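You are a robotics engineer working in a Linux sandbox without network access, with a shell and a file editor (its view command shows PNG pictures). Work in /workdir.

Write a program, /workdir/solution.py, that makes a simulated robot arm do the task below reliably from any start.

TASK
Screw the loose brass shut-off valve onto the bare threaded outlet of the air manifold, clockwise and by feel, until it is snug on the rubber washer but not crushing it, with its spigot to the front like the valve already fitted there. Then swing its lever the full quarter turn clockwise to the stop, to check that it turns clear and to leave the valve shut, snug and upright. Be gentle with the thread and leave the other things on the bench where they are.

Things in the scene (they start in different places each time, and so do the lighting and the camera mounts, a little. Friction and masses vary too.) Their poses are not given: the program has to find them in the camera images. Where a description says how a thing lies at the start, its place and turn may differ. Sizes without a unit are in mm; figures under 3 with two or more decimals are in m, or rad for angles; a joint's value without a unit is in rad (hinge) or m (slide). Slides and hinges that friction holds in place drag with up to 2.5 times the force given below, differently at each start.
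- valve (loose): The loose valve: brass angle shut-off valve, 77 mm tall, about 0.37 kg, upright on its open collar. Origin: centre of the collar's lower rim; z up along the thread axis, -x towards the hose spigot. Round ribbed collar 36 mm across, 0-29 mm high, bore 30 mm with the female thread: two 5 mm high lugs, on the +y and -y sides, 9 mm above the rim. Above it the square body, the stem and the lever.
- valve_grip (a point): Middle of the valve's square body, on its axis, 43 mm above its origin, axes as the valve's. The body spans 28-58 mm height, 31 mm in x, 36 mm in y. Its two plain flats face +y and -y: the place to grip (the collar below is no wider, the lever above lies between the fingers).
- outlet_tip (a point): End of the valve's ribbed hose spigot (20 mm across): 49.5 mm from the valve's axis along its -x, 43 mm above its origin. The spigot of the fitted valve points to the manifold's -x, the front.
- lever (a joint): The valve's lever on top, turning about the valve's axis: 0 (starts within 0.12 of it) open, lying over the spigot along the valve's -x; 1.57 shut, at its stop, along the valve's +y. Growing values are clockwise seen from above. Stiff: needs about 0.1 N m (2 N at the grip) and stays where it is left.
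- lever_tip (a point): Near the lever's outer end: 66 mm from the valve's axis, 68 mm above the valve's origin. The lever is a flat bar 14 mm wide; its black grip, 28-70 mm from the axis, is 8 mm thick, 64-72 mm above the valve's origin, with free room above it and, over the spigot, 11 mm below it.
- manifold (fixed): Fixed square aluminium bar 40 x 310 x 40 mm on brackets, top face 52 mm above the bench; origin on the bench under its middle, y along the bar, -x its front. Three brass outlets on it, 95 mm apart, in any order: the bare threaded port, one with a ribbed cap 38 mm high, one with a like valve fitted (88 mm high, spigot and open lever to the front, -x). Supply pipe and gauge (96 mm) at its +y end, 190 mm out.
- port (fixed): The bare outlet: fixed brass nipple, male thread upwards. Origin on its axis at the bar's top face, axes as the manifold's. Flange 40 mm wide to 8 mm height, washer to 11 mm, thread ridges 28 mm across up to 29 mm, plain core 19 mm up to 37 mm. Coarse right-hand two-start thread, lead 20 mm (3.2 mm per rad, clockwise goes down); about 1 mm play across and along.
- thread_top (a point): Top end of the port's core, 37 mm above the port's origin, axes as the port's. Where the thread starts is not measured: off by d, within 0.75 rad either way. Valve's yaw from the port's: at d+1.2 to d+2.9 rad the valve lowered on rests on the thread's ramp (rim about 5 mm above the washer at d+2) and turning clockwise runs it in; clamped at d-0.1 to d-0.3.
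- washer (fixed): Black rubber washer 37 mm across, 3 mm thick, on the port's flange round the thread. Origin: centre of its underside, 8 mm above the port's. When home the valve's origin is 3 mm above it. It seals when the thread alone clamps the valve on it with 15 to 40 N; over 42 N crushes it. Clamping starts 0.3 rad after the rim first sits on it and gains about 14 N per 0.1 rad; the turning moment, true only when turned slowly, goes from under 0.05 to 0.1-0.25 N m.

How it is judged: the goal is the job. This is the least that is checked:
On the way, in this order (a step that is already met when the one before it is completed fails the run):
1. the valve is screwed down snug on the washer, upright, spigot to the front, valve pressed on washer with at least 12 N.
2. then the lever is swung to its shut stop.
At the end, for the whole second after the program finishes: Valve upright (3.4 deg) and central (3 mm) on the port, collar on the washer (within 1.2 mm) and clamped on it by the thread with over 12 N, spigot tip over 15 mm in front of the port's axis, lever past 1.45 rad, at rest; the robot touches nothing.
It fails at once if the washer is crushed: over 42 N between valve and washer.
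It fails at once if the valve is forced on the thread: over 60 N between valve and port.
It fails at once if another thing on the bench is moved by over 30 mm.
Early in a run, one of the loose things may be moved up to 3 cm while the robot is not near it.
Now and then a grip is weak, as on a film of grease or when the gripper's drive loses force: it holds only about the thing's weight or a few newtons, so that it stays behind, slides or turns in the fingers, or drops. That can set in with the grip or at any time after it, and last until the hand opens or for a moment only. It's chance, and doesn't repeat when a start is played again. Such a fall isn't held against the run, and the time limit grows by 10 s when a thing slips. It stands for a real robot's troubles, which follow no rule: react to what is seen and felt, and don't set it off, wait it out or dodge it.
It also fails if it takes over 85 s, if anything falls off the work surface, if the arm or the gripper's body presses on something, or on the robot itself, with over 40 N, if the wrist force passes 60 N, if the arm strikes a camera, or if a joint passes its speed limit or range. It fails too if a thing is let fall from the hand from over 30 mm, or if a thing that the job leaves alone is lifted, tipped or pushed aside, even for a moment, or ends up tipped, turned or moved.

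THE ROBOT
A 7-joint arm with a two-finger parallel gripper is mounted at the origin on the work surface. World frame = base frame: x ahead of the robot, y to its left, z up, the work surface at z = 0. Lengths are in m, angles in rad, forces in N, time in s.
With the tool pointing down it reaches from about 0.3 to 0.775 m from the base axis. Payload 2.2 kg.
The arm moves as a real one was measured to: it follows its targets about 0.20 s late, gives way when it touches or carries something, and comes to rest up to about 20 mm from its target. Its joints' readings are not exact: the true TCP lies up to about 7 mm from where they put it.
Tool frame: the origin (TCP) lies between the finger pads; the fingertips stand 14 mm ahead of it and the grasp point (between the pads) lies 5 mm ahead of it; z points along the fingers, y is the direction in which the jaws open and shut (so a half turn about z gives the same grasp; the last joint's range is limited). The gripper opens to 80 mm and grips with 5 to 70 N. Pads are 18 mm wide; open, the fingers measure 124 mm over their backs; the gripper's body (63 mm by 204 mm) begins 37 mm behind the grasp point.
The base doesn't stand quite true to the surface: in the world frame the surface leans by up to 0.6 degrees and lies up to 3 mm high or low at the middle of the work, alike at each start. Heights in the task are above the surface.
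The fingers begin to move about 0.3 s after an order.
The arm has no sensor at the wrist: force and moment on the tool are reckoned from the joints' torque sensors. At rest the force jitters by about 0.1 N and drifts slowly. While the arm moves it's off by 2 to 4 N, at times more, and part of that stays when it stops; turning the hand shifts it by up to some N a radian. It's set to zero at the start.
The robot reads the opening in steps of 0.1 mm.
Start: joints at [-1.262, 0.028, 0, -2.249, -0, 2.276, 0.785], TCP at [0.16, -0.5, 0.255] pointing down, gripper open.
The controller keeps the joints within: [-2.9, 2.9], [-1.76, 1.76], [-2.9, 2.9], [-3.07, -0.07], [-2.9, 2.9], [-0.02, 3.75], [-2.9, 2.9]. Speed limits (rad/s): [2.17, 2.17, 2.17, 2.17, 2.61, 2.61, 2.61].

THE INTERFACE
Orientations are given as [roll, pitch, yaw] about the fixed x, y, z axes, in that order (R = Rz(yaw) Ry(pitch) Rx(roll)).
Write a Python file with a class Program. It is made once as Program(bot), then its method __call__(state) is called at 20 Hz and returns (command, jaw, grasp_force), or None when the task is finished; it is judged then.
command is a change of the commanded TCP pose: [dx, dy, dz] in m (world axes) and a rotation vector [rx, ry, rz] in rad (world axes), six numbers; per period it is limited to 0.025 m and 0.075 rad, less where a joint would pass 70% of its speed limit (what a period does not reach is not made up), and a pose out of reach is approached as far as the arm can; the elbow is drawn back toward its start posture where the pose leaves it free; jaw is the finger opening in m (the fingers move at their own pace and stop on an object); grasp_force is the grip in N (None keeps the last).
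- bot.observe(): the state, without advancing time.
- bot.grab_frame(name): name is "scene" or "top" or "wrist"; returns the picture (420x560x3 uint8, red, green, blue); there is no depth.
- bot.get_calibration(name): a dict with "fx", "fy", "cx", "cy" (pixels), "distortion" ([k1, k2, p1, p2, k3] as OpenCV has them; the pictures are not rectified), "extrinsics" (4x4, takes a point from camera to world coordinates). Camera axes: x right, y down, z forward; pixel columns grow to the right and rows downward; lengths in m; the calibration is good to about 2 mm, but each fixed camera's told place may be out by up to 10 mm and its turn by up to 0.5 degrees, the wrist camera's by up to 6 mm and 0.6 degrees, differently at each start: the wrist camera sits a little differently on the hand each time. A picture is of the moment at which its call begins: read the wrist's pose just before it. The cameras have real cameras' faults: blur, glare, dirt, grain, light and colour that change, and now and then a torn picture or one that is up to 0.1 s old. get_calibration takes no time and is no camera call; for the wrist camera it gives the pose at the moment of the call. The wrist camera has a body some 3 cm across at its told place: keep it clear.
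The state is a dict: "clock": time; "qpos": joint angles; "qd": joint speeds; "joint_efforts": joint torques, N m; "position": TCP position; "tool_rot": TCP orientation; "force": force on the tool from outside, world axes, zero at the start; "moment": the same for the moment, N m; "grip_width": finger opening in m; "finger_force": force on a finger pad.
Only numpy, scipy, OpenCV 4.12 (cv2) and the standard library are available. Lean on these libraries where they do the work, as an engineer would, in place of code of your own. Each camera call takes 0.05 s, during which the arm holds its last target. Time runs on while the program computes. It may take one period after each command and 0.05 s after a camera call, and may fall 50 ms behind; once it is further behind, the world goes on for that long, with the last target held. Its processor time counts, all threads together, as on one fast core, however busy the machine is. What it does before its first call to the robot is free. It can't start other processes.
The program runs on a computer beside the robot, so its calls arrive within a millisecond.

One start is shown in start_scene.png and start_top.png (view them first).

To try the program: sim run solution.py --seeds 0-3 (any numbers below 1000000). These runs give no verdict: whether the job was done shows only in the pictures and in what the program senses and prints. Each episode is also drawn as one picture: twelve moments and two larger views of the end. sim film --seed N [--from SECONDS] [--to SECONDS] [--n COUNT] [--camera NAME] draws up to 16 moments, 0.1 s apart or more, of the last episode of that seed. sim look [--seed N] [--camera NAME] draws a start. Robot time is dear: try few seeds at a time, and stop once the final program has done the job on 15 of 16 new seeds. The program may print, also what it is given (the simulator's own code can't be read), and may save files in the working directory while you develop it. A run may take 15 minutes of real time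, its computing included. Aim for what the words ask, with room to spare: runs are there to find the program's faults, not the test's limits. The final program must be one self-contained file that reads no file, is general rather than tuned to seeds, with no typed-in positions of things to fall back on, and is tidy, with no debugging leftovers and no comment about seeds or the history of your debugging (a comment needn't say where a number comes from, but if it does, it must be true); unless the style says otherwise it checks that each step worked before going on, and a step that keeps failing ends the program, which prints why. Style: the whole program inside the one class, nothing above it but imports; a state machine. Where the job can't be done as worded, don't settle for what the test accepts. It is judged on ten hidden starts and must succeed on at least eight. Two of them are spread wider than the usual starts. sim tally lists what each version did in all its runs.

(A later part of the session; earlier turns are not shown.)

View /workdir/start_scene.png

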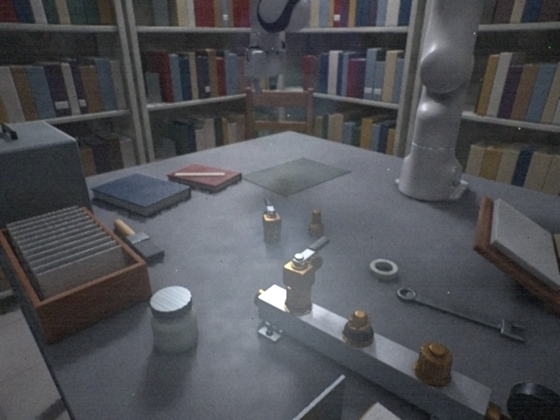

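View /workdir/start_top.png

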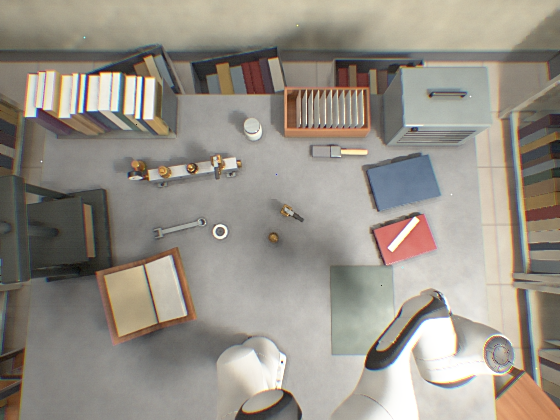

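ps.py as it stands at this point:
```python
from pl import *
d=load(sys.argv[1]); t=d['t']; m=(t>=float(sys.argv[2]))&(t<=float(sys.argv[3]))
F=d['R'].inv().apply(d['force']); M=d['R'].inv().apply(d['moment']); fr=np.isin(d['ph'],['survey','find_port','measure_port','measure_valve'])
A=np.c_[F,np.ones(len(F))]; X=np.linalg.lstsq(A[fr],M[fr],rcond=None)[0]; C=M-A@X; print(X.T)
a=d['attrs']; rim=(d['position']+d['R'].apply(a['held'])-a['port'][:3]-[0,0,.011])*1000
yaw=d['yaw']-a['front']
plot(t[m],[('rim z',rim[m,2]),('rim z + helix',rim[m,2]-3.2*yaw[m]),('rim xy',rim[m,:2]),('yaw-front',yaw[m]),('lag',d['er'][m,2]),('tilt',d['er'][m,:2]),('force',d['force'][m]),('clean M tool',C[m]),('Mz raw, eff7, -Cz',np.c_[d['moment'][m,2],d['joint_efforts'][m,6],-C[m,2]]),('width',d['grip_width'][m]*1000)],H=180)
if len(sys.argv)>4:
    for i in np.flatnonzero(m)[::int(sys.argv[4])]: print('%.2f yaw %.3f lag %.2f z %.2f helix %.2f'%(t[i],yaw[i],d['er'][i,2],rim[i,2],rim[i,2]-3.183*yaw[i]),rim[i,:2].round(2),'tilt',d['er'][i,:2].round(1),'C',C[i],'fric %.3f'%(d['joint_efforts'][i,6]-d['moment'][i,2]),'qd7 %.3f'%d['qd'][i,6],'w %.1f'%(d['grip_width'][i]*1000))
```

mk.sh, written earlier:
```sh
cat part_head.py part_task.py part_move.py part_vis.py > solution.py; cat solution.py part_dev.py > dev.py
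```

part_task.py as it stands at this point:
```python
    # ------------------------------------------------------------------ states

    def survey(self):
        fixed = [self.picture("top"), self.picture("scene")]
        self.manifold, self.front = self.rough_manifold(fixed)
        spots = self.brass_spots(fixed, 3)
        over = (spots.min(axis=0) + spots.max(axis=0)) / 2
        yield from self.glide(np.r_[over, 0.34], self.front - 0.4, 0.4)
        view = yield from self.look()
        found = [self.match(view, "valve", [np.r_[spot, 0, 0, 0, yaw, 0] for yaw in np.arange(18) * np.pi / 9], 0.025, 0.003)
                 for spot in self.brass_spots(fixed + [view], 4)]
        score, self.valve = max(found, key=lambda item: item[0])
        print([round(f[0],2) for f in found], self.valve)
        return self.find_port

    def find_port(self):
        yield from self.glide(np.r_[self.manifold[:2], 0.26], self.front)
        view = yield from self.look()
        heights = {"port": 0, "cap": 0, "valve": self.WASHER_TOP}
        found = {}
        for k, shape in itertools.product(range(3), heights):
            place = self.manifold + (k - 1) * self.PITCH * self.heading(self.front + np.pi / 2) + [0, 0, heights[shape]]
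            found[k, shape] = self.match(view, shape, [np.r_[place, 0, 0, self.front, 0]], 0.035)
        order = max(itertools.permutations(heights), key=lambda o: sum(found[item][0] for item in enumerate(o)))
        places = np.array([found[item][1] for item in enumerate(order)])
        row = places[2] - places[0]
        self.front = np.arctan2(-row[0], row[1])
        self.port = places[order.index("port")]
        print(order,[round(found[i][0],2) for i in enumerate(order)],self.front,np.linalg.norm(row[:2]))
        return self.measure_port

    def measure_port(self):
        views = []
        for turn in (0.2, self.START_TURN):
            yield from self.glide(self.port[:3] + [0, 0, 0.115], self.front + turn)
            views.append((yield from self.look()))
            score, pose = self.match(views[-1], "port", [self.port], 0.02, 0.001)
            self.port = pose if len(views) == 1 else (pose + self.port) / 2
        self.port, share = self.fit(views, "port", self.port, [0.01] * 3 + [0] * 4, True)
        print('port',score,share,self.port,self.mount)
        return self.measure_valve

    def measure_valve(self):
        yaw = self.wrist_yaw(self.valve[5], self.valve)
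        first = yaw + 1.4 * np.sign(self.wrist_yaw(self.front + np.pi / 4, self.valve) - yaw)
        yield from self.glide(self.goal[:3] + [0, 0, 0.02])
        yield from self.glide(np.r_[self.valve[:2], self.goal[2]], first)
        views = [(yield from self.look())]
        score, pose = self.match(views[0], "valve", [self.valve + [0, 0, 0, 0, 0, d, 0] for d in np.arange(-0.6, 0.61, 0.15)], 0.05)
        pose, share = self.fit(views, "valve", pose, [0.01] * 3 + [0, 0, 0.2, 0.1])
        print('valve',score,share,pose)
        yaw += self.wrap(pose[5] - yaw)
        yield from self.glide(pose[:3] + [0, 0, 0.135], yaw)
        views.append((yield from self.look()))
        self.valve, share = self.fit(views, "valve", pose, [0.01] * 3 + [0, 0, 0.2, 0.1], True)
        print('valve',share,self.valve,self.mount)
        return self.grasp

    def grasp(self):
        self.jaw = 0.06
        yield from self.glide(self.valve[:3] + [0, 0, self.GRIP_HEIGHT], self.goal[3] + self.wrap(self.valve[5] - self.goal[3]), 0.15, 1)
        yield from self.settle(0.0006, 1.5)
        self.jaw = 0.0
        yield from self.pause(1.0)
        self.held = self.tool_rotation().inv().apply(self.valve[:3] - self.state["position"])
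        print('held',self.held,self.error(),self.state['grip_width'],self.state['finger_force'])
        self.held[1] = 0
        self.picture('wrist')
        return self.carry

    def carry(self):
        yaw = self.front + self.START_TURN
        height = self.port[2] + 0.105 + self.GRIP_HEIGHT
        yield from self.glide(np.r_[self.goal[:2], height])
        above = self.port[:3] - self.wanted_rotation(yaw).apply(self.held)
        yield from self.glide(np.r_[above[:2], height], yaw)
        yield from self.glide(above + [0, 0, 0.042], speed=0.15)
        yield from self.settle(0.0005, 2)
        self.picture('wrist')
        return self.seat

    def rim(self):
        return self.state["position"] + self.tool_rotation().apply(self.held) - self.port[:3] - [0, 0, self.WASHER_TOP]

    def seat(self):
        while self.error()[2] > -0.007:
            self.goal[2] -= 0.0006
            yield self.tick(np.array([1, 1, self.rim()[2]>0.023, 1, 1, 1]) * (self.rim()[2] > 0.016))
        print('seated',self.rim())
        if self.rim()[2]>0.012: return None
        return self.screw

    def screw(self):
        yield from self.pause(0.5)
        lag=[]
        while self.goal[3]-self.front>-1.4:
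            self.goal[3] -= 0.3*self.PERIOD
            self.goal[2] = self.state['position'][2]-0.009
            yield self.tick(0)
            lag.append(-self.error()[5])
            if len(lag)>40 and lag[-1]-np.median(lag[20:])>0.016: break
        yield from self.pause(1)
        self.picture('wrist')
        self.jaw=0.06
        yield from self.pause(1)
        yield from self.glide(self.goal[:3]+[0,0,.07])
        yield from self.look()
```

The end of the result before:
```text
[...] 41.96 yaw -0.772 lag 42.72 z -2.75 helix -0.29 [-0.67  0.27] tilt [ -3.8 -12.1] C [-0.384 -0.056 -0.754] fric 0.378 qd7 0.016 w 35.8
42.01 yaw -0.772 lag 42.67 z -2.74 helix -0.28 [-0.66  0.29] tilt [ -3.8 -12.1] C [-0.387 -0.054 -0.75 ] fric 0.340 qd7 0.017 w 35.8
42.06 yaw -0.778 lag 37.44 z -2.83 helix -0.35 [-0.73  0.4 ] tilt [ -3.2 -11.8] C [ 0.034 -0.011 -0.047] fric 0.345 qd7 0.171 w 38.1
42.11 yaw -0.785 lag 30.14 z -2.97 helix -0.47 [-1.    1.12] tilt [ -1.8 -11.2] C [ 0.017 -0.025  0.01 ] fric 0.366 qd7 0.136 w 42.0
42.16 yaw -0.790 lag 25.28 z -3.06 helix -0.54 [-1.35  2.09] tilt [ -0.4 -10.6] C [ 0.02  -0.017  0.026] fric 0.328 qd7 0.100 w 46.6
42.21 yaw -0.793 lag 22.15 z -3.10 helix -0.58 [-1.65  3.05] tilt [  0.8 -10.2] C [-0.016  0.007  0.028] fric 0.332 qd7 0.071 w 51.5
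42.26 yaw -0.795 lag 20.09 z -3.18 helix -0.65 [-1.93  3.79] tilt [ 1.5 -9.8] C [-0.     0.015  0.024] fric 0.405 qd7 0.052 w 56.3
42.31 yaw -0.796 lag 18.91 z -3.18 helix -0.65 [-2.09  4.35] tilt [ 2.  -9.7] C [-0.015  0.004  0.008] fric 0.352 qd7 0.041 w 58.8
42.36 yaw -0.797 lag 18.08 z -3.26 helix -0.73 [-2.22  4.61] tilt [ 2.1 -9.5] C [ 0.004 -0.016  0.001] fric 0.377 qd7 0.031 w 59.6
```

```bash
cd /workdir; python3 - <<'E'
s=open('part_task.py').read()
a=s.index("    def grasp(self)")
s=s[:a]+'''    def grasp(self):
        self.jaw = 0.06
        yaw = self.goal[3] + self.wrap(self.valve[5] - self.goal[3])
        yield from self.glide(self.valve[:3] + [0, 0, self.GRIP_HEIGHT], yaw, 0.06, 1)
        yield from self.settle(0.0015, 1.0)
        self.jaw = 0.0
        yield from self.pause(0.8)
        self.held = self.tool_rotation().inv().apply(self.valve[:3] - self.state["position"])
        print('held',self.held,self.error(),self.state['grip_width'],self.state['finger_force'])
        self.held[1] = 0
        self.picture('wrist')
        return self.carry

    def carry(self):
        yaw = self.front + self.START_TURN
        height = self.port[2] + 0.105 + self.GRIP_HEIGHT
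        self.trim[2] += 0.007
        yield from self.glide(np.r_[self.goal[:2], height])
        above = self.port[:3] - self.wanted_rotation(yaw).apply(self.held)
        yield from self.glide(np.r_[above[:2], height], yaw)
        return self.seat

    def rim(self):
        return self.state["position"] + self.tool_rotation().apply(self.held) - self.port[:3] - [0, 0, self.WASHER_TOP]

    def seat(self):
        while self.rim()[2]>0.025 or self.error()[2] > -0.007:
            self.goal[2] -= self.PERIOD*np.clip(self.rim()[2]-0.015,0.015,0.06)
            yield self.tick(np.array([1, 1, self.rim()[2]>0.023, 1, 1, 1]) * (self.rim()[2] > 0.014))
        print('seated',self.rim())
        if self.rim()[2]>0.012: return None
        return self.screw

    def turn(self,to,rate,press=0.009):
        to+=self.front
        while abs(self.goal[3]-to)>1e-6:
            self.goal[3] += np.clip(to-self.goal[3],-rate*self.PERIOD,rate*self.PERIOD)
            self.goal[2] = self.state['position'][2]-press
            yield self.tick(np.array([0,0,0,.3,.3,0]))

    def screw(self):
        yield from self.turn(0.3,0.7)
        yield from self.turn(-0.72,0.15)
        yield from self.turn(0.05,0.15)
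        yield from self.turn(-0.3,0.3)
        yield from self.turn(-0.65,0.06)
        yield from self.turn(-0.45,0.06)
        yield from self.turn(-0.2,0.3)
        yield from self.turn(-0.45,0.15,0.025)
        yield from self.turn(-0.62,0.15)
        yield from self.pause(0.5)
        self.picture('wrist')
        self.jaw=0.08
        yield from self.pause(0.6)
        return self.swing

    def swing(self):
        yaw=self.goal[3]
        home=self.port[:3]+[0,0,self.WASHER_TOP]
        self.trim[2]-=0.007
        yield from self.glide(home+[0,0,0.105])
        yield from self.glide(home+[0,0,0.105],yaw+2.25)
        view=yield from self.look()
        pose,share=self.fit([view],'valve',np.r_[home,0,0,yaw,self.valve[6]],[.003,.003,.003,0,0,.1,.1]); print(pose,share,yaw)
        yield from self.glide(home+[0,0,0.074],None,0.05,1)
        for to in (1.3,1.62):
            end=pose[5]+1.97-to
            while self.goal[3]>end:
                self.goal[3]-=(0.4 if to<1.4 else 0.15)*self.PERIOD
                yield self.tick(np.array([1,1,1,1,1,0]))
            view=yield from self.look()
            p,share=self.fit([view],'valve',np.r_[pose[:6],min(to,1.57)],[.003,.003,.003,0,0,.1,.1]); print(p,share,self.state['tool_rot'],self.error())
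        yield from self.glide(home+[0,0,0.074],self.goal[3]+0.3)
        yield from self.glide(home+[0,0,0.13])
        view=yield from self.look()
        p,share=self.fit([view],'valve',p,[.003,.003,.003,0,0,.1,.1]); print(p,share)
'''
open('part_task.py','w').write(s)
E
sh mk.sh; time sim run dev.py --seeds 0;python3 ps.py 4 24 99
```

View /workdir/m.png

```text
seed 0: ran (73.23 s, 1.43 s of it while the program computed)
  peaks (forces smoothed over 0.04 s; joint_speed as a share of its limit): {'wrist_N': 16.52, 'joint_speed': 0.49}
  printed:
    log data/r4_14703.pkl
    [0.0] survey
    [0.77, 0.51, 0.61, 0.59] [ 0.5392 -0.1625  0.      0.      0.      0.      0.    ]
    [2.8] find_port
    ('valve', 'cap', 'port') [0.81, 0.91, 0.85] -0.24050249210397956 0.19598238968651963
    [6.2] measure_port
    port 0.9191106557846069 1.0 [ 0.6063  0.1889  0.0575  0.      0.     -0.24    0.    ] [-0.002  -0.0043 -0.0005  0.     -0.0006  0.    ]
    [11.8] measure_valve
    valve 0.8504253029823303 0.8370786516853933 [ 0.5465 -0.1815  0.0007  0.      0.     -0.0427  0.1123]
    valve 0.7893462469733656 [ 0.5472 -0.1795  0.0018  0.      0.     -0.0277  0.1269] [-0.001  -0.0045 -0.0004  0.0054 -0.0027 -0.0009]
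    [17.6] grasp
    held [-0.0013 -0.      0.0543] [-0.0012  0.0001  0.0007 -0.0009  0.001  -0.007 ] 0.035768 49.6960312128067
    [20.9] carry
    [24.0] seat
    seated [-0.0003  0.0004  0.0046]
    [27.7] screw
    [57.5] swing
    [ 0.6073  0.1895  0.066   0.      0.     -0.8086  0.1396] 0.6897810218978102 -0.8605024921039796
    [ 0.6069  0.1884  0.0671  0.      0.     -0.8261  1.288 ] 0.37168141592920356 [ 3.1413  0.0011 -0.1171] [ 0.0011 -0.0006 -0.0005  0.0002 -0.0011 -0.0334]
    [ 0.6067  0.188   0.0662  0.      0.     -0.8514  1.4815] 0.6713881019830028 [-3.1368  0.005  -0.4352] [-0.0001 -0.0015  0.0003 -0.0065 -0.0024 -0.0303]
    [ 0.6066  0.188   0.0648  0.      0.     -0.8358  1.4766] 0.7586206896551724
    [71.7] end
seed 0 drawn, picture: /workdir/pics/film_5_0.png
1 run
[[-0.    -0.167 -0.052  0.026]
 [ 0.169  0.002 -0.013 -0.019]
 [ 0.047  0.015  0.001 -0.02 ]]

real	2m23.666s
user	0m0.038s
sys	0m0.033s
```

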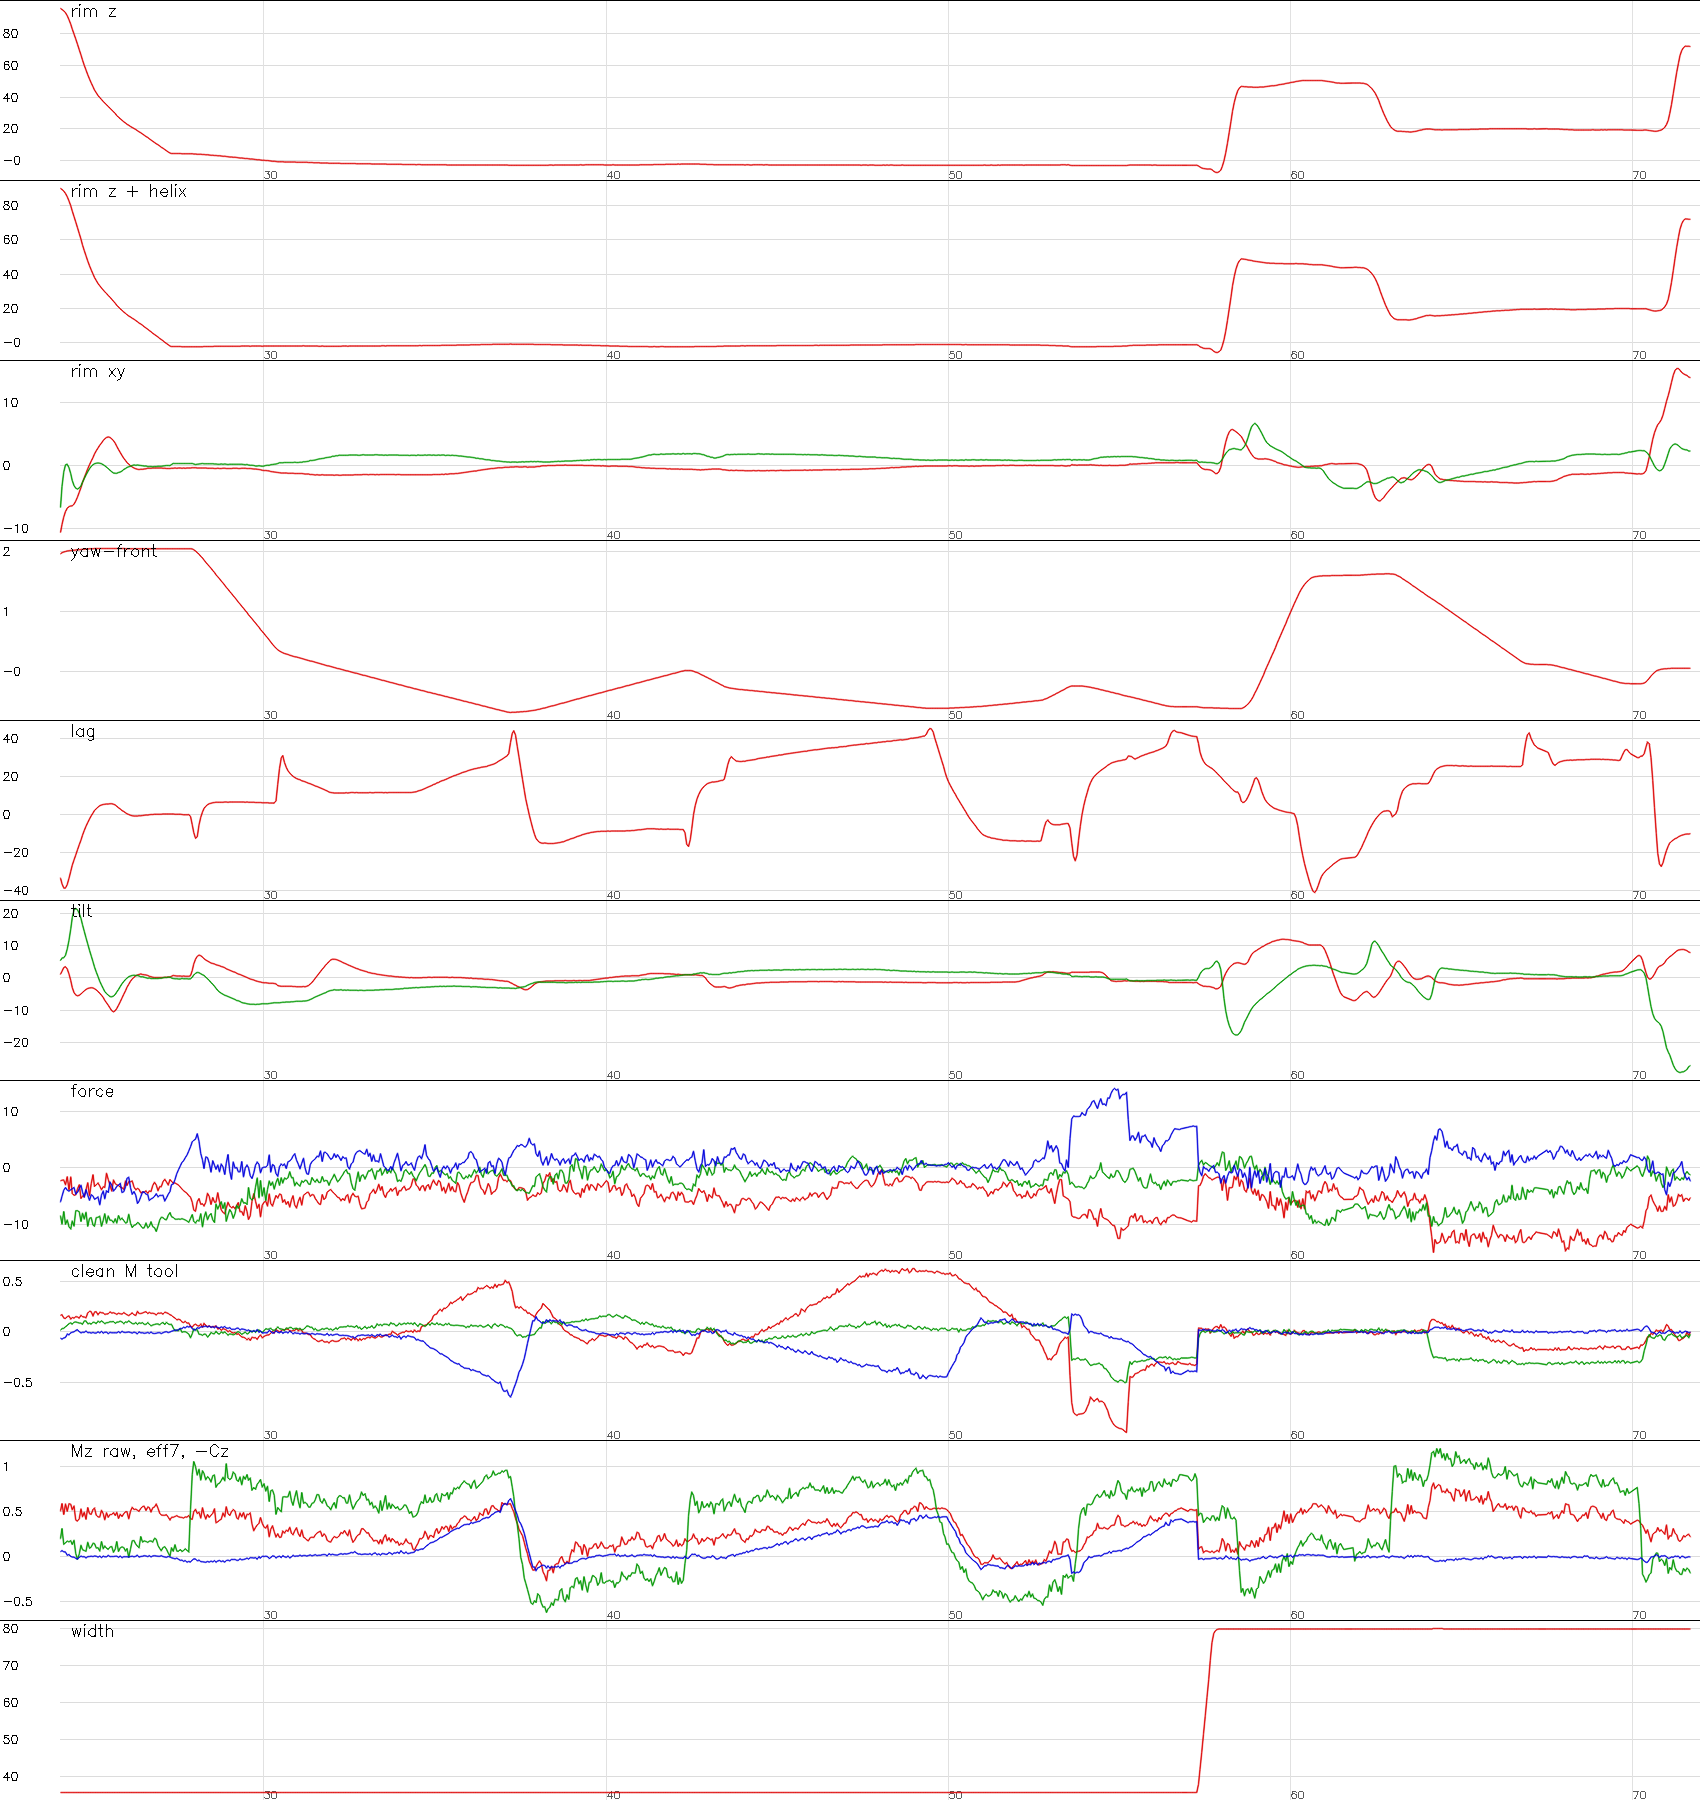

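```bash
cd /workdir; python3 ps.py 4 32 57.5 4 | cut -c1-170
```

```text
[[-0.    -0.167 -0.052  0.026]
 [ 0.169  0.002 -0.013 -0.019]
 [ 0.047  0.015  0.001 -0.02 ]]
32.04 yaw 0.075 lag 11.33 z -1.46 helix -1.70 [-1.48  1.53] tilt [ 5.9 -3.6] C [-0.092  0.027 -0.026] fric 0.376 qd7 0.166 w 35.8
32.24 yaw 0.045 lag 11.31 z -1.52 helix -1.66 [-1.46  1.69] tilt [ 5.2 -3.6] C [-0.067  0.05  -0.036] fric 0.402 qd7 0.167 w 35.8
32.44 yaw 0.015 lag 11.37 z -1.60 helix -1.65 [-1.42  1.68] tilt [ 4.1 -3.7] C [-0.062  0.063 -0.036] fric 0.362 qd7 0.165 w 35.8
32.64 yaw -0.015 lag 11.49 z -1.65 helix -1.61 [-1.41  1.74] tilt [ 3.2 -3.7] C [-0.074  0.047 -0.059] fric 0.382 qd7 0.164 w 35.8
32.84 yaw -0.045 lag 11.46 z -1.72 helix -1.58 [-1.4   1.75] tilt [ 2.5 -3.8] C [-0.082  0.024 -0.029] fric 0.406 qd7 0.162 w 35.8
33.04 yaw -0.075 lag 11.50 z -1.80 helix -1.56 [-1.37  1.73] tilt [ 1.8 -3.8] C [-0.053  0.047 -0.029] fric 0.370 qd7 0.161 w 35.8
33.24 yaw -0.105 lag 11.59 z -1.85 helix -1.52 [-1.38  1.77] tilt [ 1.4 -3.7] C [-0.06   0.048 -0.044] fric 0.382 qd7 0.160 w 35.8
33.44 yaw -0.135 lag 11.52 z -1.93 helix -1.50 [-1.37  1.73] tilt [ 1.  -3.6] C [-0.049  0.064 -0.037] fric 0.367 qd7 0.159 w 35.8
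33.64 yaw -0.165 lag 11.54 z -2.00 helix -1.47 [-1.35  1.72] tilt [ 0.7 -3.5] C [-0.022  0.064 -0.049] fric 0.382 qd7 0.157 w 35.8
33.84 yaw -0.195 lag 11.53 z -2.09 helix -1.47 [-1.39  1.72] tilt [ 0.5 -3.3] C [-0.015  0.062 -0.046] fric 0.377 qd7 0.158 w 35.8
34.04 yaw -0.225 lag 11.56 z -2.15 helix -1.43 [-1.37  1.71] tilt [ 0.3 -3.3] C [-0.003  0.078 -0.046] fric 0.406 qd7 0.156 w 35.8
34.24 yaw -0.255 lag 11.62 z -2.26 helix -1.45 [-1.41  1.67] tilt [ 0.1 -3. ] C [ 0.006  0.082 -0.042] fric 0.333 qd7 0.156 w 35.8
34.44 yaw -0.284 lag 11.99 z -2.30 helix -1.40 [-1.39  1.66] tilt [ 0.1 -2.9] C [ 0.004  0.072 -0.079] fric 0.338 qd7 0.148 w 35.8
34.64 yaw -0.313 lag 13.26 z -2.34 helix -1.35 [-1.39  1.7 ] tilt [ 0.2 -2.8] C [ 0.062  0.066 -0.09 ] fric 0.373 qd7 0.145 w 35.8
34.84 yaw -0.341 lag 14.91 z -2.37 helix -1.28 [-1.38  1.74] tilt [ 0.3 -2.7] C [ 0.107  0.069 -0.156] fric 0.420 qd7 0.145 w 35.8
35.04 yaw -0.370 lag 16.52 z -2.43 helix -1.25 [-1.36  1.71] tilt [ 0.3 -2.6] C [ 0.178  0.09  -0.183] fric 0.384 qd7 0.145 w 35.8
35.24 yaw -0.398 lag 18.07 z -2.45 helix -1.18 [-1.34  1.73] tilt [ 0.3 -2.5] C [ 0.237  0.068 -0.229] fric 0.371 qd7 0.147 w 35.8
35.44 yaw -0.427 lag 19.57 z -2.47 helix -1.12 [-1.25  1.67] tilt [ 0.2 -2.5] C [ 0.296  0.07  -0.282] fric 0.358 qd7 0.144 w 35.8
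35.64 yaw -0.455 lag 21.05 z -2.51 helix -1.06 [-1.18  1.61] tilt [ 0.2 -2.5] C [ 0.322  0.066 -0.317] fric 0.401 qd7 0.146 w 35.8
35.84 yaw -0.484 lag 22.38 z -2.51 helix -0.97 [-1.03  1.52] tilt [ 0.1 -2.6] C [ 0.338  0.056 -0.356] fric 0.387 qd7 0.145 w 35.8
36.04 yaw -0.513 lag 23.51 z -2.50 helix -0.87 [-0.86  1.39] tilt [ 0.  -2.7] C [ 0.376  0.069 -0.381] fric 0.359 qd7 0.146 w 35.8
36.24 yaw -0.542 lag 24.49 z -2.52 helix -0.80 [-0.72  1.21] tilt [-0.1 -2.7] C [ 0.441  0.054 -0.394] fric 0.350 qd7 0.147 w 35.8
36.44 yaw -0.571 lag 25.12 z -2.54 helix -0.72 [-0.55  1.02] tilt [-0.3 -2.8] C [ 0.445  0.053 -0.427] fric 0.359 qd7 0.148 w 35.8
36.64 yaw -0.600 lag 26.14 z -2.56 helix -0.65 [-0.42  0.87] tilt [-0.4 -2.9] C [ 0.448  0.041 -0.467] fric 0.332 qd7 0.146 w 35.8
36.84 yaw -0.628 lag 27.95 z -2.56 helix -0.56 [-0.3   0.79] tilt [-0.7 -3. ] C [ 0.471  0.054 -0.507] fric 0.413 qd7 0.143 w 35.8
37.04 yaw -0.656 lag 30.30 z -2.60 helix -0.51 [-0.22  0.67] tilt [-0.9 -3. ] C [ 0.515  0.049 -0.588] fric 0.366 qd7 0.141 w 35.8
37.24 yaw -0.670 lag 42.62 z -2.63 helix -0.50 [-0.17  0.62] tilt [-1.7 -3.1] C [ 0.402  0.028 -0.606] fric 0.237 qd7 0.000 w 35.8
37.44 yaw -0.664 lag 30.22 z -2.68 helix -0.56 [-0.15  0.64] tilt [-2.7 -2.9] C [ 0.238 -0.03  -0.399] fric -0.107 qd7 0.001 w 35.8
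37.64 yaw -0.656 lag 8.19 z -2.66 helix -0.57 [-0.14  0.68] tilt [-3.6 -2.5] C [ 0.217 -0.046 -0.197] fric -0.385 qd7 -0.035 w 35.8
37.84 yaw -0.641 lag -7.30 z -2.67 helix -0.63 [-0.15  0.68] tilt [-2.3 -1.6] C [ 0.164 -0.026  0.112] fric -0.379 qd7 -0.072 w 35.8
38.04 yaw -0.618 lag -14.54 z -2.68 helix -0.71 [-0.07  0.67] tilt [-1.2 -1.2] C [0.218 0.043 0.113] fric -0.386 qd7 -0.122 w 35.8
38.24 yaw -0.589 lag -15.12 z -2.63 helix -0.75 [0.05 0.64] tilt [-0.9 -1.2] C [0.246 0.094 0.12 ] fric -0.350 qd7 -0.130 w 35.8
38.44 yaw -0.559 lag -15.23 z -2.62 helix -0.84 [0.08 0.66] tilt [-0.9 -1.2] C [0.144 0.107 0.113] fric -0.362 qd7 -0.132 w 35.8
38.64 yaw -0.528 lag -14.72 z -2.57 helix -0.89 [0.12 0.72] tilt [-0.8 -1.4] C [0.071 0.097 0.119] fric -0.355 qd7 -0.142 w 35.8
38.84 yaw -0.497 lag -13.56 z -2.53 helix -0.95 [0.13 0.8 ] tilt [-0.8 -1.4] C [0.002 0.091 0.063] fric -0.370 qd7 -0.140 w 35.8
39.04 yaw -0.466 lag -12.32 z -2.50 helix -1.02 [0.12 0.82] tilt [-0.7 -1.3] C [-0.048  0.1    0.053] fric -0.398 qd7 -0.144 w 35.8
39.24 yaw -0.435 lag -10.99 z -2.45 helix -1.07 [0.13 0.89] tilt [-0.7 -1.4] C [-0.082  0.106  0.023] fric -0.379 qd7 -0.144 w 35.8
39.44 yaw -0.404 lag -9.87 z -2.45 helix -1.16 [0.08 0.93] tilt [-0.7 -1.3] C [-0.116  0.116  0.011] fric -0.396 qd7 -0.143 w 35.8
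39.64 yaw -0.373 lag -9.17 z -2.45 helix -1.26 [0.02 1.01] tilt [-0.5 -1.2] C [-0.084  0.132 -0.004] fric -0.353 qd7 -0.142 w 35.8
39.84 yaw -0.343 lag -8.84 z -2.46 helix -1.36 [-0.01  1.  ] tilt [-0.2 -1.1] C [-0.032  0.153 -0.014] fric -0.340 qd7 -0.143 w 35.8
40.04 yaw -0.312 lag -8.71 z -2.47 helix -1.48 [-0.03  1.01] tilt [ 0.1 -1. ] C [-0.027  0.171 -0.022] fric -0.366 qd7 -0.143 w 35.8
40.24 yaw -0.282 lag -8.68 z -2.46 helix -1.56 [-0.02  1.04] tilt [ 0.4 -1. ] C [-0.051  0.16  -0.031] fric -0.392 qd7 -0.143 w 35.8
40.44 yaw -0.252 lag -8.66 z -2.49 helix -1.68 [-0.04  1.05] tilt [ 0.6 -0.9] C [-0.052  0.142 -0.013] fric -0.388 qd7 -0.145 w 35.8
40.64 yaw -0.222 lag -8.53 z -2.51 helix -1.80 [-0.08  1.08] tilt [ 0.7 -0.8] C [-0.08   0.143 -0.007] fric -0.393 qd7 -0.143 w 35.8
40.84 yaw -0.192 lag -8.28 z -2.47 helix -1.86 [-0.15  1.23] tilt [ 0.8 -0.8] C [-0.144  0.117 -0.006] fric -0.380 qd7 -0.144 w 35.8
41.04 yaw -0.162 lag -7.87 z -2.42 helix -1.91 [-0.27  1.43] tilt [ 1.  -0.4] C [-0.15   0.095 -0.019] fric -0.353 qd7 -0.147 w 35.8
41.24 yaw -0.131 lag -7.48 z -2.35 helix -1.94 [-0.33  1.72] tilt [ 1.4 -0.4] C [-0.137  0.08  -0.02 ] fric -0.391 qd7 -0.144 w 35.8
41.44 yaw -0.101 lag -7.58 z -2.28 helix -1.95 [-0.41  1.83] tilt [ 1.5 -0.1] C [-0.148  0.063 -0.007] fric -0.375 qd7 -0.144 w 35.8
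41.64 yaw -0.071 lag -7.69 z -2.16 helix -1.93 [-0.41  1.87] tilt [1.4 0.2] C [-0.146  0.058 -0.001] fric -0.359 qd7 -0.145 w 35.8
41.84 yaw -0.042 lag -7.77 z -2.07 helix -1.94 [-0.43  1.89] tilt [1.3 0.4] C [-0.185  0.04   0.004] fric -0.398 qd7 -0.146 w 35.8
42.04 yaw -0.012 lag -7.81 z -2.03 helix -1.99 [-0.48  1.88] tilt [1.2 0.7] C [-0.201  0.009  0.001] fric -0.354 qd7 -0.145 w 35.8
42.24 yaw 0.018 lag -7.92 z -1.94 helix -2.00 [-0.53  1.95] tilt [1.1 1. ] C [-0.233 -0.003  0.014] fric -0.397 qd7 -0.140 w 35.8
42.44 yaw 0.024 lag -13.23 z -1.91 helix -1.99 [-0.51  1.93] tilt [1.1 1.1] C [-0.216  0.011 -0.012] fric 0.439 qd7 0.047 w 35.8
42.64 yaw -0.009 lag 8.19 z -1.94 helix -1.92 [-0.61  1.94] tilt [1.  1.5] C [-0.06   0.028 -0.012] fric 0.416 qd7 0.244 w 35.8
42.84 yaw -0.063 lag 14.58 z -2.12 helix -1.92 [-0.62  1.77] tilt [0.6 1.7] C [0.007 0.017 0.015] fric 0.371 qd7 0.282 w 35.8
43.04 yaw -0.121 lag 16.84 z -2.26 helix -1.87 [-0.51  1.39] tilt [-1.9  1.2] C [0.027 0.041 0.007] fric 0.418 qd7 0.278 w 35.8
43.24 yaw -0.180 lag 17.39 z -2.36 helix -1.79 [-0.48  1.32] tilt [-2.7  1.1] C [-0.015 -0.021  0.022] fric 0.381 qd7 0.272 w 35.8
43.44 yaw -0.239 lag 18.57 z -2.40 helix -1.64 [-0.61  1.65] tilt [-2.6  1.5] C [-0.093 -0.085  0.007] fric 0.282 qd7 0.247 w 35.8
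43.64 yaw -0.271 lag 30.43 z -2.43 helix -1.56 [-0.69  1.81] tilt [-3.   1.6] C [-0.129 -0.116 -0.021] fric 0.312 qd7 0.087 w 35.8
43.84 yaw -0.285 lag 28.03 z -2.43 helix -1.52 [-0.73  1.87] tilt [-2.3  2. ] C [-0.097 -0.09  -0.028] fric 0.345 qd7 0.059 w 35.8
44.04 yaw -0.297 lag 28.04 z -2.47 helix -1.53 [-0.78  1.85] tilt [-2.   2.3] C [-0.081 -0.103 -0.048] fric 0.330 qd7 0.056 w 35.8
44.24 yaw -0.309 lag 28.65 z -2.47 helix -1.49 [-0.76  1.87] tilt [-1.7  2.4] C [-0.047 -0.108 -0.071] fric 0.364 qd7 0.055 w 35.8
44.44 yaw -0.320 lag 29.40 z -2.42 helix -1.40 [-0.74  1.92] tilt [-1.5  2.3] C [-0.021 -0.077 -0.082] fric 0.404 qd7 0.054 w 35.8
44.64 yaw -0.332 lag 29.96 z -2.45 helix -1.40 [-0.75  1.9 ] tilt [-1.3  2.4] C [ 0.02  -0.078 -0.104] fric 0.373 qd7 0.056 w 35.8
44.84 yaw -0.343 lag 30.61 z -2.47 helix -1.38 [-0.73  1.88] tilt [-1.3  2.5] C [ 0.054 -0.066 -0.111] fric 0.374 qd7 0.054 w 35.8
45.04 yaw -0.354 lag 31.27 z -2.47 helix -1.34 [-0.71  1.87] tilt [-1.2  2.5] C [ 0.076 -0.062 -0.131] fric 0.408 qd7 0.056 w 35.8
45.24 yaw -0.366 lag 31.84 z -2.49 helix -1.33 [-0.72  1.87] tilt [-1.2  2.6] C [ 0.139 -0.056 -0.169] fric 0.390 qd7 0.054 w 35.8
45.44 yaw -0.377 lag 32.38 z -2.49 helix -1.29 [-0.7   1.87] tilt [-1.1  2.6] C [ 0.154 -0.035 -0.17 ] fric 0.385 qd7 0.058 w 35.8
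45.64 yaw -0.389 lag 32.85 z -2.53 helix -1.29 [-0.7   1.83] tilt [-1.1  2.7] C [ 0.18  -0.03  -0.191] fric 0.404 qd7 0.056 w 35.8
45.84 yaw -0.400 lag 33.33 z -2.54 helix -1.27 [-0.67  1.78] tilt [-1.1  2.7] C [ 0.236 -0.012 -0.198] fric 0.382 qd7 0.058 w 35.8
46.04 yaw -0.412 lag 33.88 z -2.54 helix -1.23 [-0.66  1.78] tilt [-1.1  2.7] C [ 0.271 -0.011 -0.219] fric 0.393 qd7 0.057 w 35.8
46.24 yaw -0.423 lag 34.36 z -2.52 helix -1.18 [-0.62  1.73] tilt [-1.1  2.7] C [ 0.301  0.007 -0.235] fric 0.349 qd7 0.059 w 35.8
46.44 yaw -0.435 lag 34.81 z -2.55 helix -1.17 [-0.61  1.71] tilt [-1.1  2.7] C [ 0.352  0.013 -0.268] fric 0.346 qd7 0.057 w 35.8
46.64 yaw -0.446 lag 35.06 z -2.59 helix -1.17 [-0.61  1.65] tilt [-1.1  2.8] C [ 0.375  0.014 -0.272] fric 0.330 qd7 0.056 w 35.8
46.84 yaw -0.458 lag 35.60 z -2.59 helix -1.13 [-0.59  1.66] tilt [-1.1  2.7] C [ 0.414  0.059 -0.257] fric 0.388 qd7 0.056 w 35.8
47.04 yaw -0.470 lag 35.99 z -2.59 helix -1.10 [-0.55  1.6 ] tilt [-1.1  2.7] C [ 0.479  0.056 -0.295] fric 0.369 qd7 0.057 w 35.8
47.24 yaw -0.481 lag 36.51 z -2.58 helix -1.05 [-0.52  1.55] tilt [-1.1  2.7] C [ 0.503  0.054 -0.311] fric 0.360 qd7 0.057 w 35.8
47.44 yaw -0.493 lag 36.91 z -2.63 helix -1.06 [-0.51  1.48] tilt [-1.2  2.8] C [ 0.544  0.067 -0.343] fric 0.375 qd7 0.060 w 35.8
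47.64 yaw -0.504 lag 37.28 z -2.62 helix -1.01 [-0.47  1.43] tilt [-1.2  2.8] C [ 0.548  0.077 -0.326] fric 0.379 qd7 0.055 w 35.8
47.84 yaw -0.516 lag 37.69 z -2.61 helix -0.97 [-0.45  1.41] tilt [-1.2  2.7] C [ 0.574  0.107 -0.34 ] fric 0.384 qd7 0.055 w 35.8
48.04 yaw -0.527 lag 38.08 z -2.62 helix -0.94 [-0.37  1.31] tilt [-1.2  2.6] C [ 0.614  0.075 -0.38 ] fric 0.400 qd7 0.053 w 35.8
48.24 yaw -0.539 lag 38.53 z -2.63 helix -0.92 [-0.33  1.26] tilt [-1.2  2.5] C [ 0.609  0.067 -0.378] fric 0.417 qd7 0.058 w 35.8
48.44 yaw -0.551 lag 38.92 z -2.62 helix -0.87 [-0.26  1.19] tilt [-1.3  2.4] C [ 0.609  0.076 -0.378] fric 0.326 qd7 0.060 w 35.8
48.64 yaw -0.562 lag 39.23 z -2.61 helix -0.82 [-0.17  1.11] tilt [-1.3  2.2] C [ 0.629  0.052 -0.403] fric 0.317 qd7 0.055 w 35.8
48.84 yaw -0.574 lag 39.82 z -2.64 helix -0.81 [-0.12  1.04] tilt [-1.3  2.2] C [ 0.588  0.06  -0.365] fric 0.419 qd7 0.058 w 35.8
49.04 yaw -0.585 lag 40.42 z -2.64 helix -0.77 [-0.06  0.99] tilt [-1.3  2. ] C [ 0.603  0.03  -0.4  ] fric 0.428 qd7 0.060 w 35.8
49.24 yaw -0.596 lag 41.11 z -2.65 helix -0.75 [-0.03  0.95] tilt [-1.4  2. ] C [ 0.605  0.031 -0.429] fric 0.386 qd7 0.060 w 35.8
49.44 yaw -0.602 lag 45.31 z -2.65 helix -0.73 [0.01 0.92] tilt [-1.4  1.9] C [ 0.599  0.028 -0.431] fric 0.329 qd7 0.001 w 35.8
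49.64 yaw -0.602 lag 37.31 z -2.65 helix -0.74 [0.   0.92] tilt [-1.4  1.9] C [ 0.603  0.031 -0.436] fric -0.010 qd7 -0.001 w 35.8
49.84 yaw -0.602 lag 25.35 z -2.66 helix -0.75 [-0.    0.93] tilt [-1.4  1.9] C [ 0.584  0.033 -0.445] fric -0.276 qd7 0.000 w 35.8
50.04 yaw -0.600 lag 15.35 z -2.65 helix -0.74 [0.02 0.91] tilt [-1.4  1.9] C [ 0.585  0.019 -0.373] fric -0.389 qd7 -0.023 w 35.8
50.24 yaw -0.595 lag 8.97 z -2.64 helix -0.75 [0.02 0.91] tilt [-1.4  1.8] C [ 0.555  0.033 -0.228] fric -0.381 qd7 -0.030 w 35.8
50.44 yaw -0.589 lag 2.94 z -2.67 helix -0.79 [-0.01  0.91] tilt [-1.4  1.9] C [ 0.487  0.018 -0.103] fric -0.381 qd7 -0.029 w 35.8
50.64 yaw -0.582 lag -2.76 z -2.66 helix -0.81 [-0.02  0.96] tilt [-1.4  1.9] C [0.456 0.029 0.012] fric -0.368 qd7 -0.035 w 35.8
50.84 yaw -0.575 lag -7.48 z -2.62 helix -0.79 [0.   0.95] tilt [-1.4  1.8] C [0.404 0.062 0.078] fric -0.367 qd7 -0.038 w 35.8
51.04 yaw -0.567 lag -11.05 z -2.60 helix -0.80 [0.04 0.96] tilt [-1.3  1.6] C [0.35  0.066 0.095] fric -0.369 qd7 -0.053 w 35.8
51.24 yaw -0.556 lag -12.34 z -2.61 helix -0.84 [0.04 0.94] tilt [-1.3  1.5] C [0.291 0.108 0.091] fric -0.386 qd7 -0.058 w 35.8
51.44 yaw -0.545 lag -13.02 z -2.60 helix -0.86 [0.07 0.94] tilt [-1.3  1.4] C [0.244 0.093 0.1  ] fric -0.412 qd7 -0.059 w 35.8
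51.64 yaw -0.533 lag -13.51 z -2.61 helix -0.91 [0.07 0.93] tilt [-1.2  1.4] C [0.199 0.084 0.13 ] fric -0.334 qd7 -0.056 w 35.8
51.84 yaw -0.521 lag -13.81 z -2.59 helix -0.93 [0.1 0.9] tilt [-1.2  1.3] C [0.176 0.098 0.127] fric -0.348 qd7 -0.060 w 35.8
52.04 yaw -0.509 lag -13.94 z -2.60 helix -0.98 [0.08 0.89] tilt [-1.   1.3] C [0.089 0.086 0.096] fric -0.399 qd7 -0.060 w 35.8
52.24 yaw -0.498 lag -14.02 z -2.59 helix -1.01 [0.09 0.86] tilt [-0.4  1.5] C [0.047 0.097 0.084] fric -0.373 qd7 -0.063 w 35.8
52.44 yaw -0.486 lag -14.02 z -2.60 helix -1.05 [0.08 0.88] tilt [0.2 1.6] C [-0.036  0.066  0.061] fric -0.364 qd7 -0.059 w 35.8
52.64 yaw -0.474 lag -14.10 z -2.57 helix -1.06 [0.09 0.84] tilt [0.6 1.7] C [-0.081  0.062  0.07 ] fric -0.400 qd7 -0.060 w 35.8
52.84 yaw -0.443 lag -3.97 z -2.58 helix -1.17 [0.06 0.9 ] tilt [1.7 2. ] C [-0.226  0.064  0.067] fric -0.400 qd7 -0.234 w 35.8
53.04 yaw -0.388 lag -5.24 z -2.54 helix -1.31 [0.06 0.93] tilt [2.  1.8] C [-0.243  0.061  0.027] fric -0.375 qd7 -0.270 w 35.8
53.24 yaw -0.328 lag -5.35 z -2.49 helix -1.45 [0.03 0.97] tilt [1.8 1.5] C [-0.12   0.115  0.013] fric -0.359 qd7 -0.281 w 35.8
53.44 yaw -0.267 lag -4.66 z -2.46 helix -1.61 [-0.    1.03] tilt [1.5 1.3] C [-0.062  0.136 -0.013] fric -0.390 qd7 -0.283 w 35.8
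53.64 yaw -0.233 lag -21.90 z -2.80 helix -2.06 [0.15 0.96] tilt [1.8 0.5] C [-0.796 -0.267  0.167] fric -0.340 qd7 -0.001 w 35.8
53.84 yaw -0.233 lag -6.30 z -2.81 helix -2.07 [0.14 0.99] tilt [1.9 0.5] C [-0.813 -0.276  0.159] fric 0.394 qd7 0.009 w 35.8
54.04 yaw -0.245 lag 11.64 z -2.80 helix -2.03 [0.15 0.95] tilt [1.8 0.5] C [-0.743 -0.287  0.027] fric 0.364 qd7 0.092 w 35.8
54.24 yaw -0.266 lag 19.84 z -2.81 helix -1.96 [0.16 1.13] tilt [1.9 0.4] C [-0.686 -0.319 -0.008] fric 0.348 qd7 0.128 w 35.8
54.44 yaw -0.293 lag 23.14 z -2.81 helix -1.87 [0.11 1.36] tilt [1.9 0.3] C [-0.686 -0.323 -0.012] fric 0.348 qd7 0.138 w 35.8
54.64 yaw -0.320 lag 25.92 z -2.84 helix -1.82 [0.09 1.45] tilt [ 0.3 -0.1] C [-0.781 -0.389 -0.043] fric 0.376 qd7 0.141 w 35.8
54.84 yaw -0.349 lag 27.67 z -2.89 helix -1.78 [0.07 1.49] tilt [-1.  -0.3] C [-0.926 -0.48  -0.063] fric 0.332 qd7 0.131 w 35.8
55.04 yaw -0.378 lag 28.45 z -2.88 helix -1.68 [0.11 1.49] tilt [-0.9 -0.3] C [-0.96  -0.477 -0.067] fric 0.378 qd7 0.131 w 35.8
55.24 yaw -0.405 lag 30.75 z -2.69 helix -1.40 [0.21 1.5 ] tilt [-0.8 -0.6] C [-0.694 -0.373 -0.095] fric 0.388 qd7 0.110 w 35.8
55.44 yaw -0.432 lag 29.15 z -2.56 helix -1.19 [0.32 1.45] tilt [-1.  -0.8] C [-0.414 -0.289 -0.146] fric 0.355 qd7 0.128 w 35.8
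55.64 yaw -0.460 lag 30.86 z -2.57 helix -1.11 [0.38 1.35] tilt [-1.  -0.8] C [-0.379 -0.281 -0.205] fric 0.334 qd7 0.132 w 35.8
55.84 yaw -0.489 lag 32.22 z -2.60 helix -1.04 [0.43 1.2 ] tilt [-1.  -0.7] C [-0.346 -0.272 -0.248] fric 0.331 qd7 0.134 w 35.8
56.04 yaw -0.518 lag 33.34 z -2.59 helix -0.94 [0.5  1.04] tilt [-1.  -0.7] C [-0.313 -0.277 -0.288] fric 0.339 qd7 0.134 w 35.8
56.24 yaw -0.546 lag 34.88 z -2.63 helix -0.89 [0.52 0.95] tilt [-1.1 -0.7] C [-0.303 -0.256 -0.336] fric 0.327 qd7 0.133 w 35.8
56.44 yaw -0.570 lag 40.31 z -2.66 helix -0.84 [0.52 0.88] tilt [-1.4 -0.6] C [-0.318 -0.247 -0.35 ] fric 0.375 qd7 0.071 w 35.8
56.64 yaw -0.576 lag 43.57 z -2.65 helix -0.81 [0.54 0.88] tilt [-1.3 -0.7] C [-0.319 -0.273 -0.412] fric 0.321 qd7 0.007 w 35.8
56.99 yaw -0.578 lag 41.87 z -2.68 helix -0.84 [0.51 0.89] tilt [-1.4 -0.6] C [-0.323 -0.258 -0.381] fric 0.387 qd7 0.011 w 35.8
57.19 yaw -0.579 lag 41.08 z -2.67 helix -0.83 [0.52 0.85] tilt [-1.4 -0.6] C [-0.333 -0.257 -0.387] fric 0.404 qd7 0.002 w 35.8
57.39 yaw -0.590 lag 30.01 z -4.39 helix -2.51 [-0.36  0.62] tilt [-2.3  2.2] C [0.038 0.007 0.017] fric 0.364 qd7 0.051 w 46.6
```

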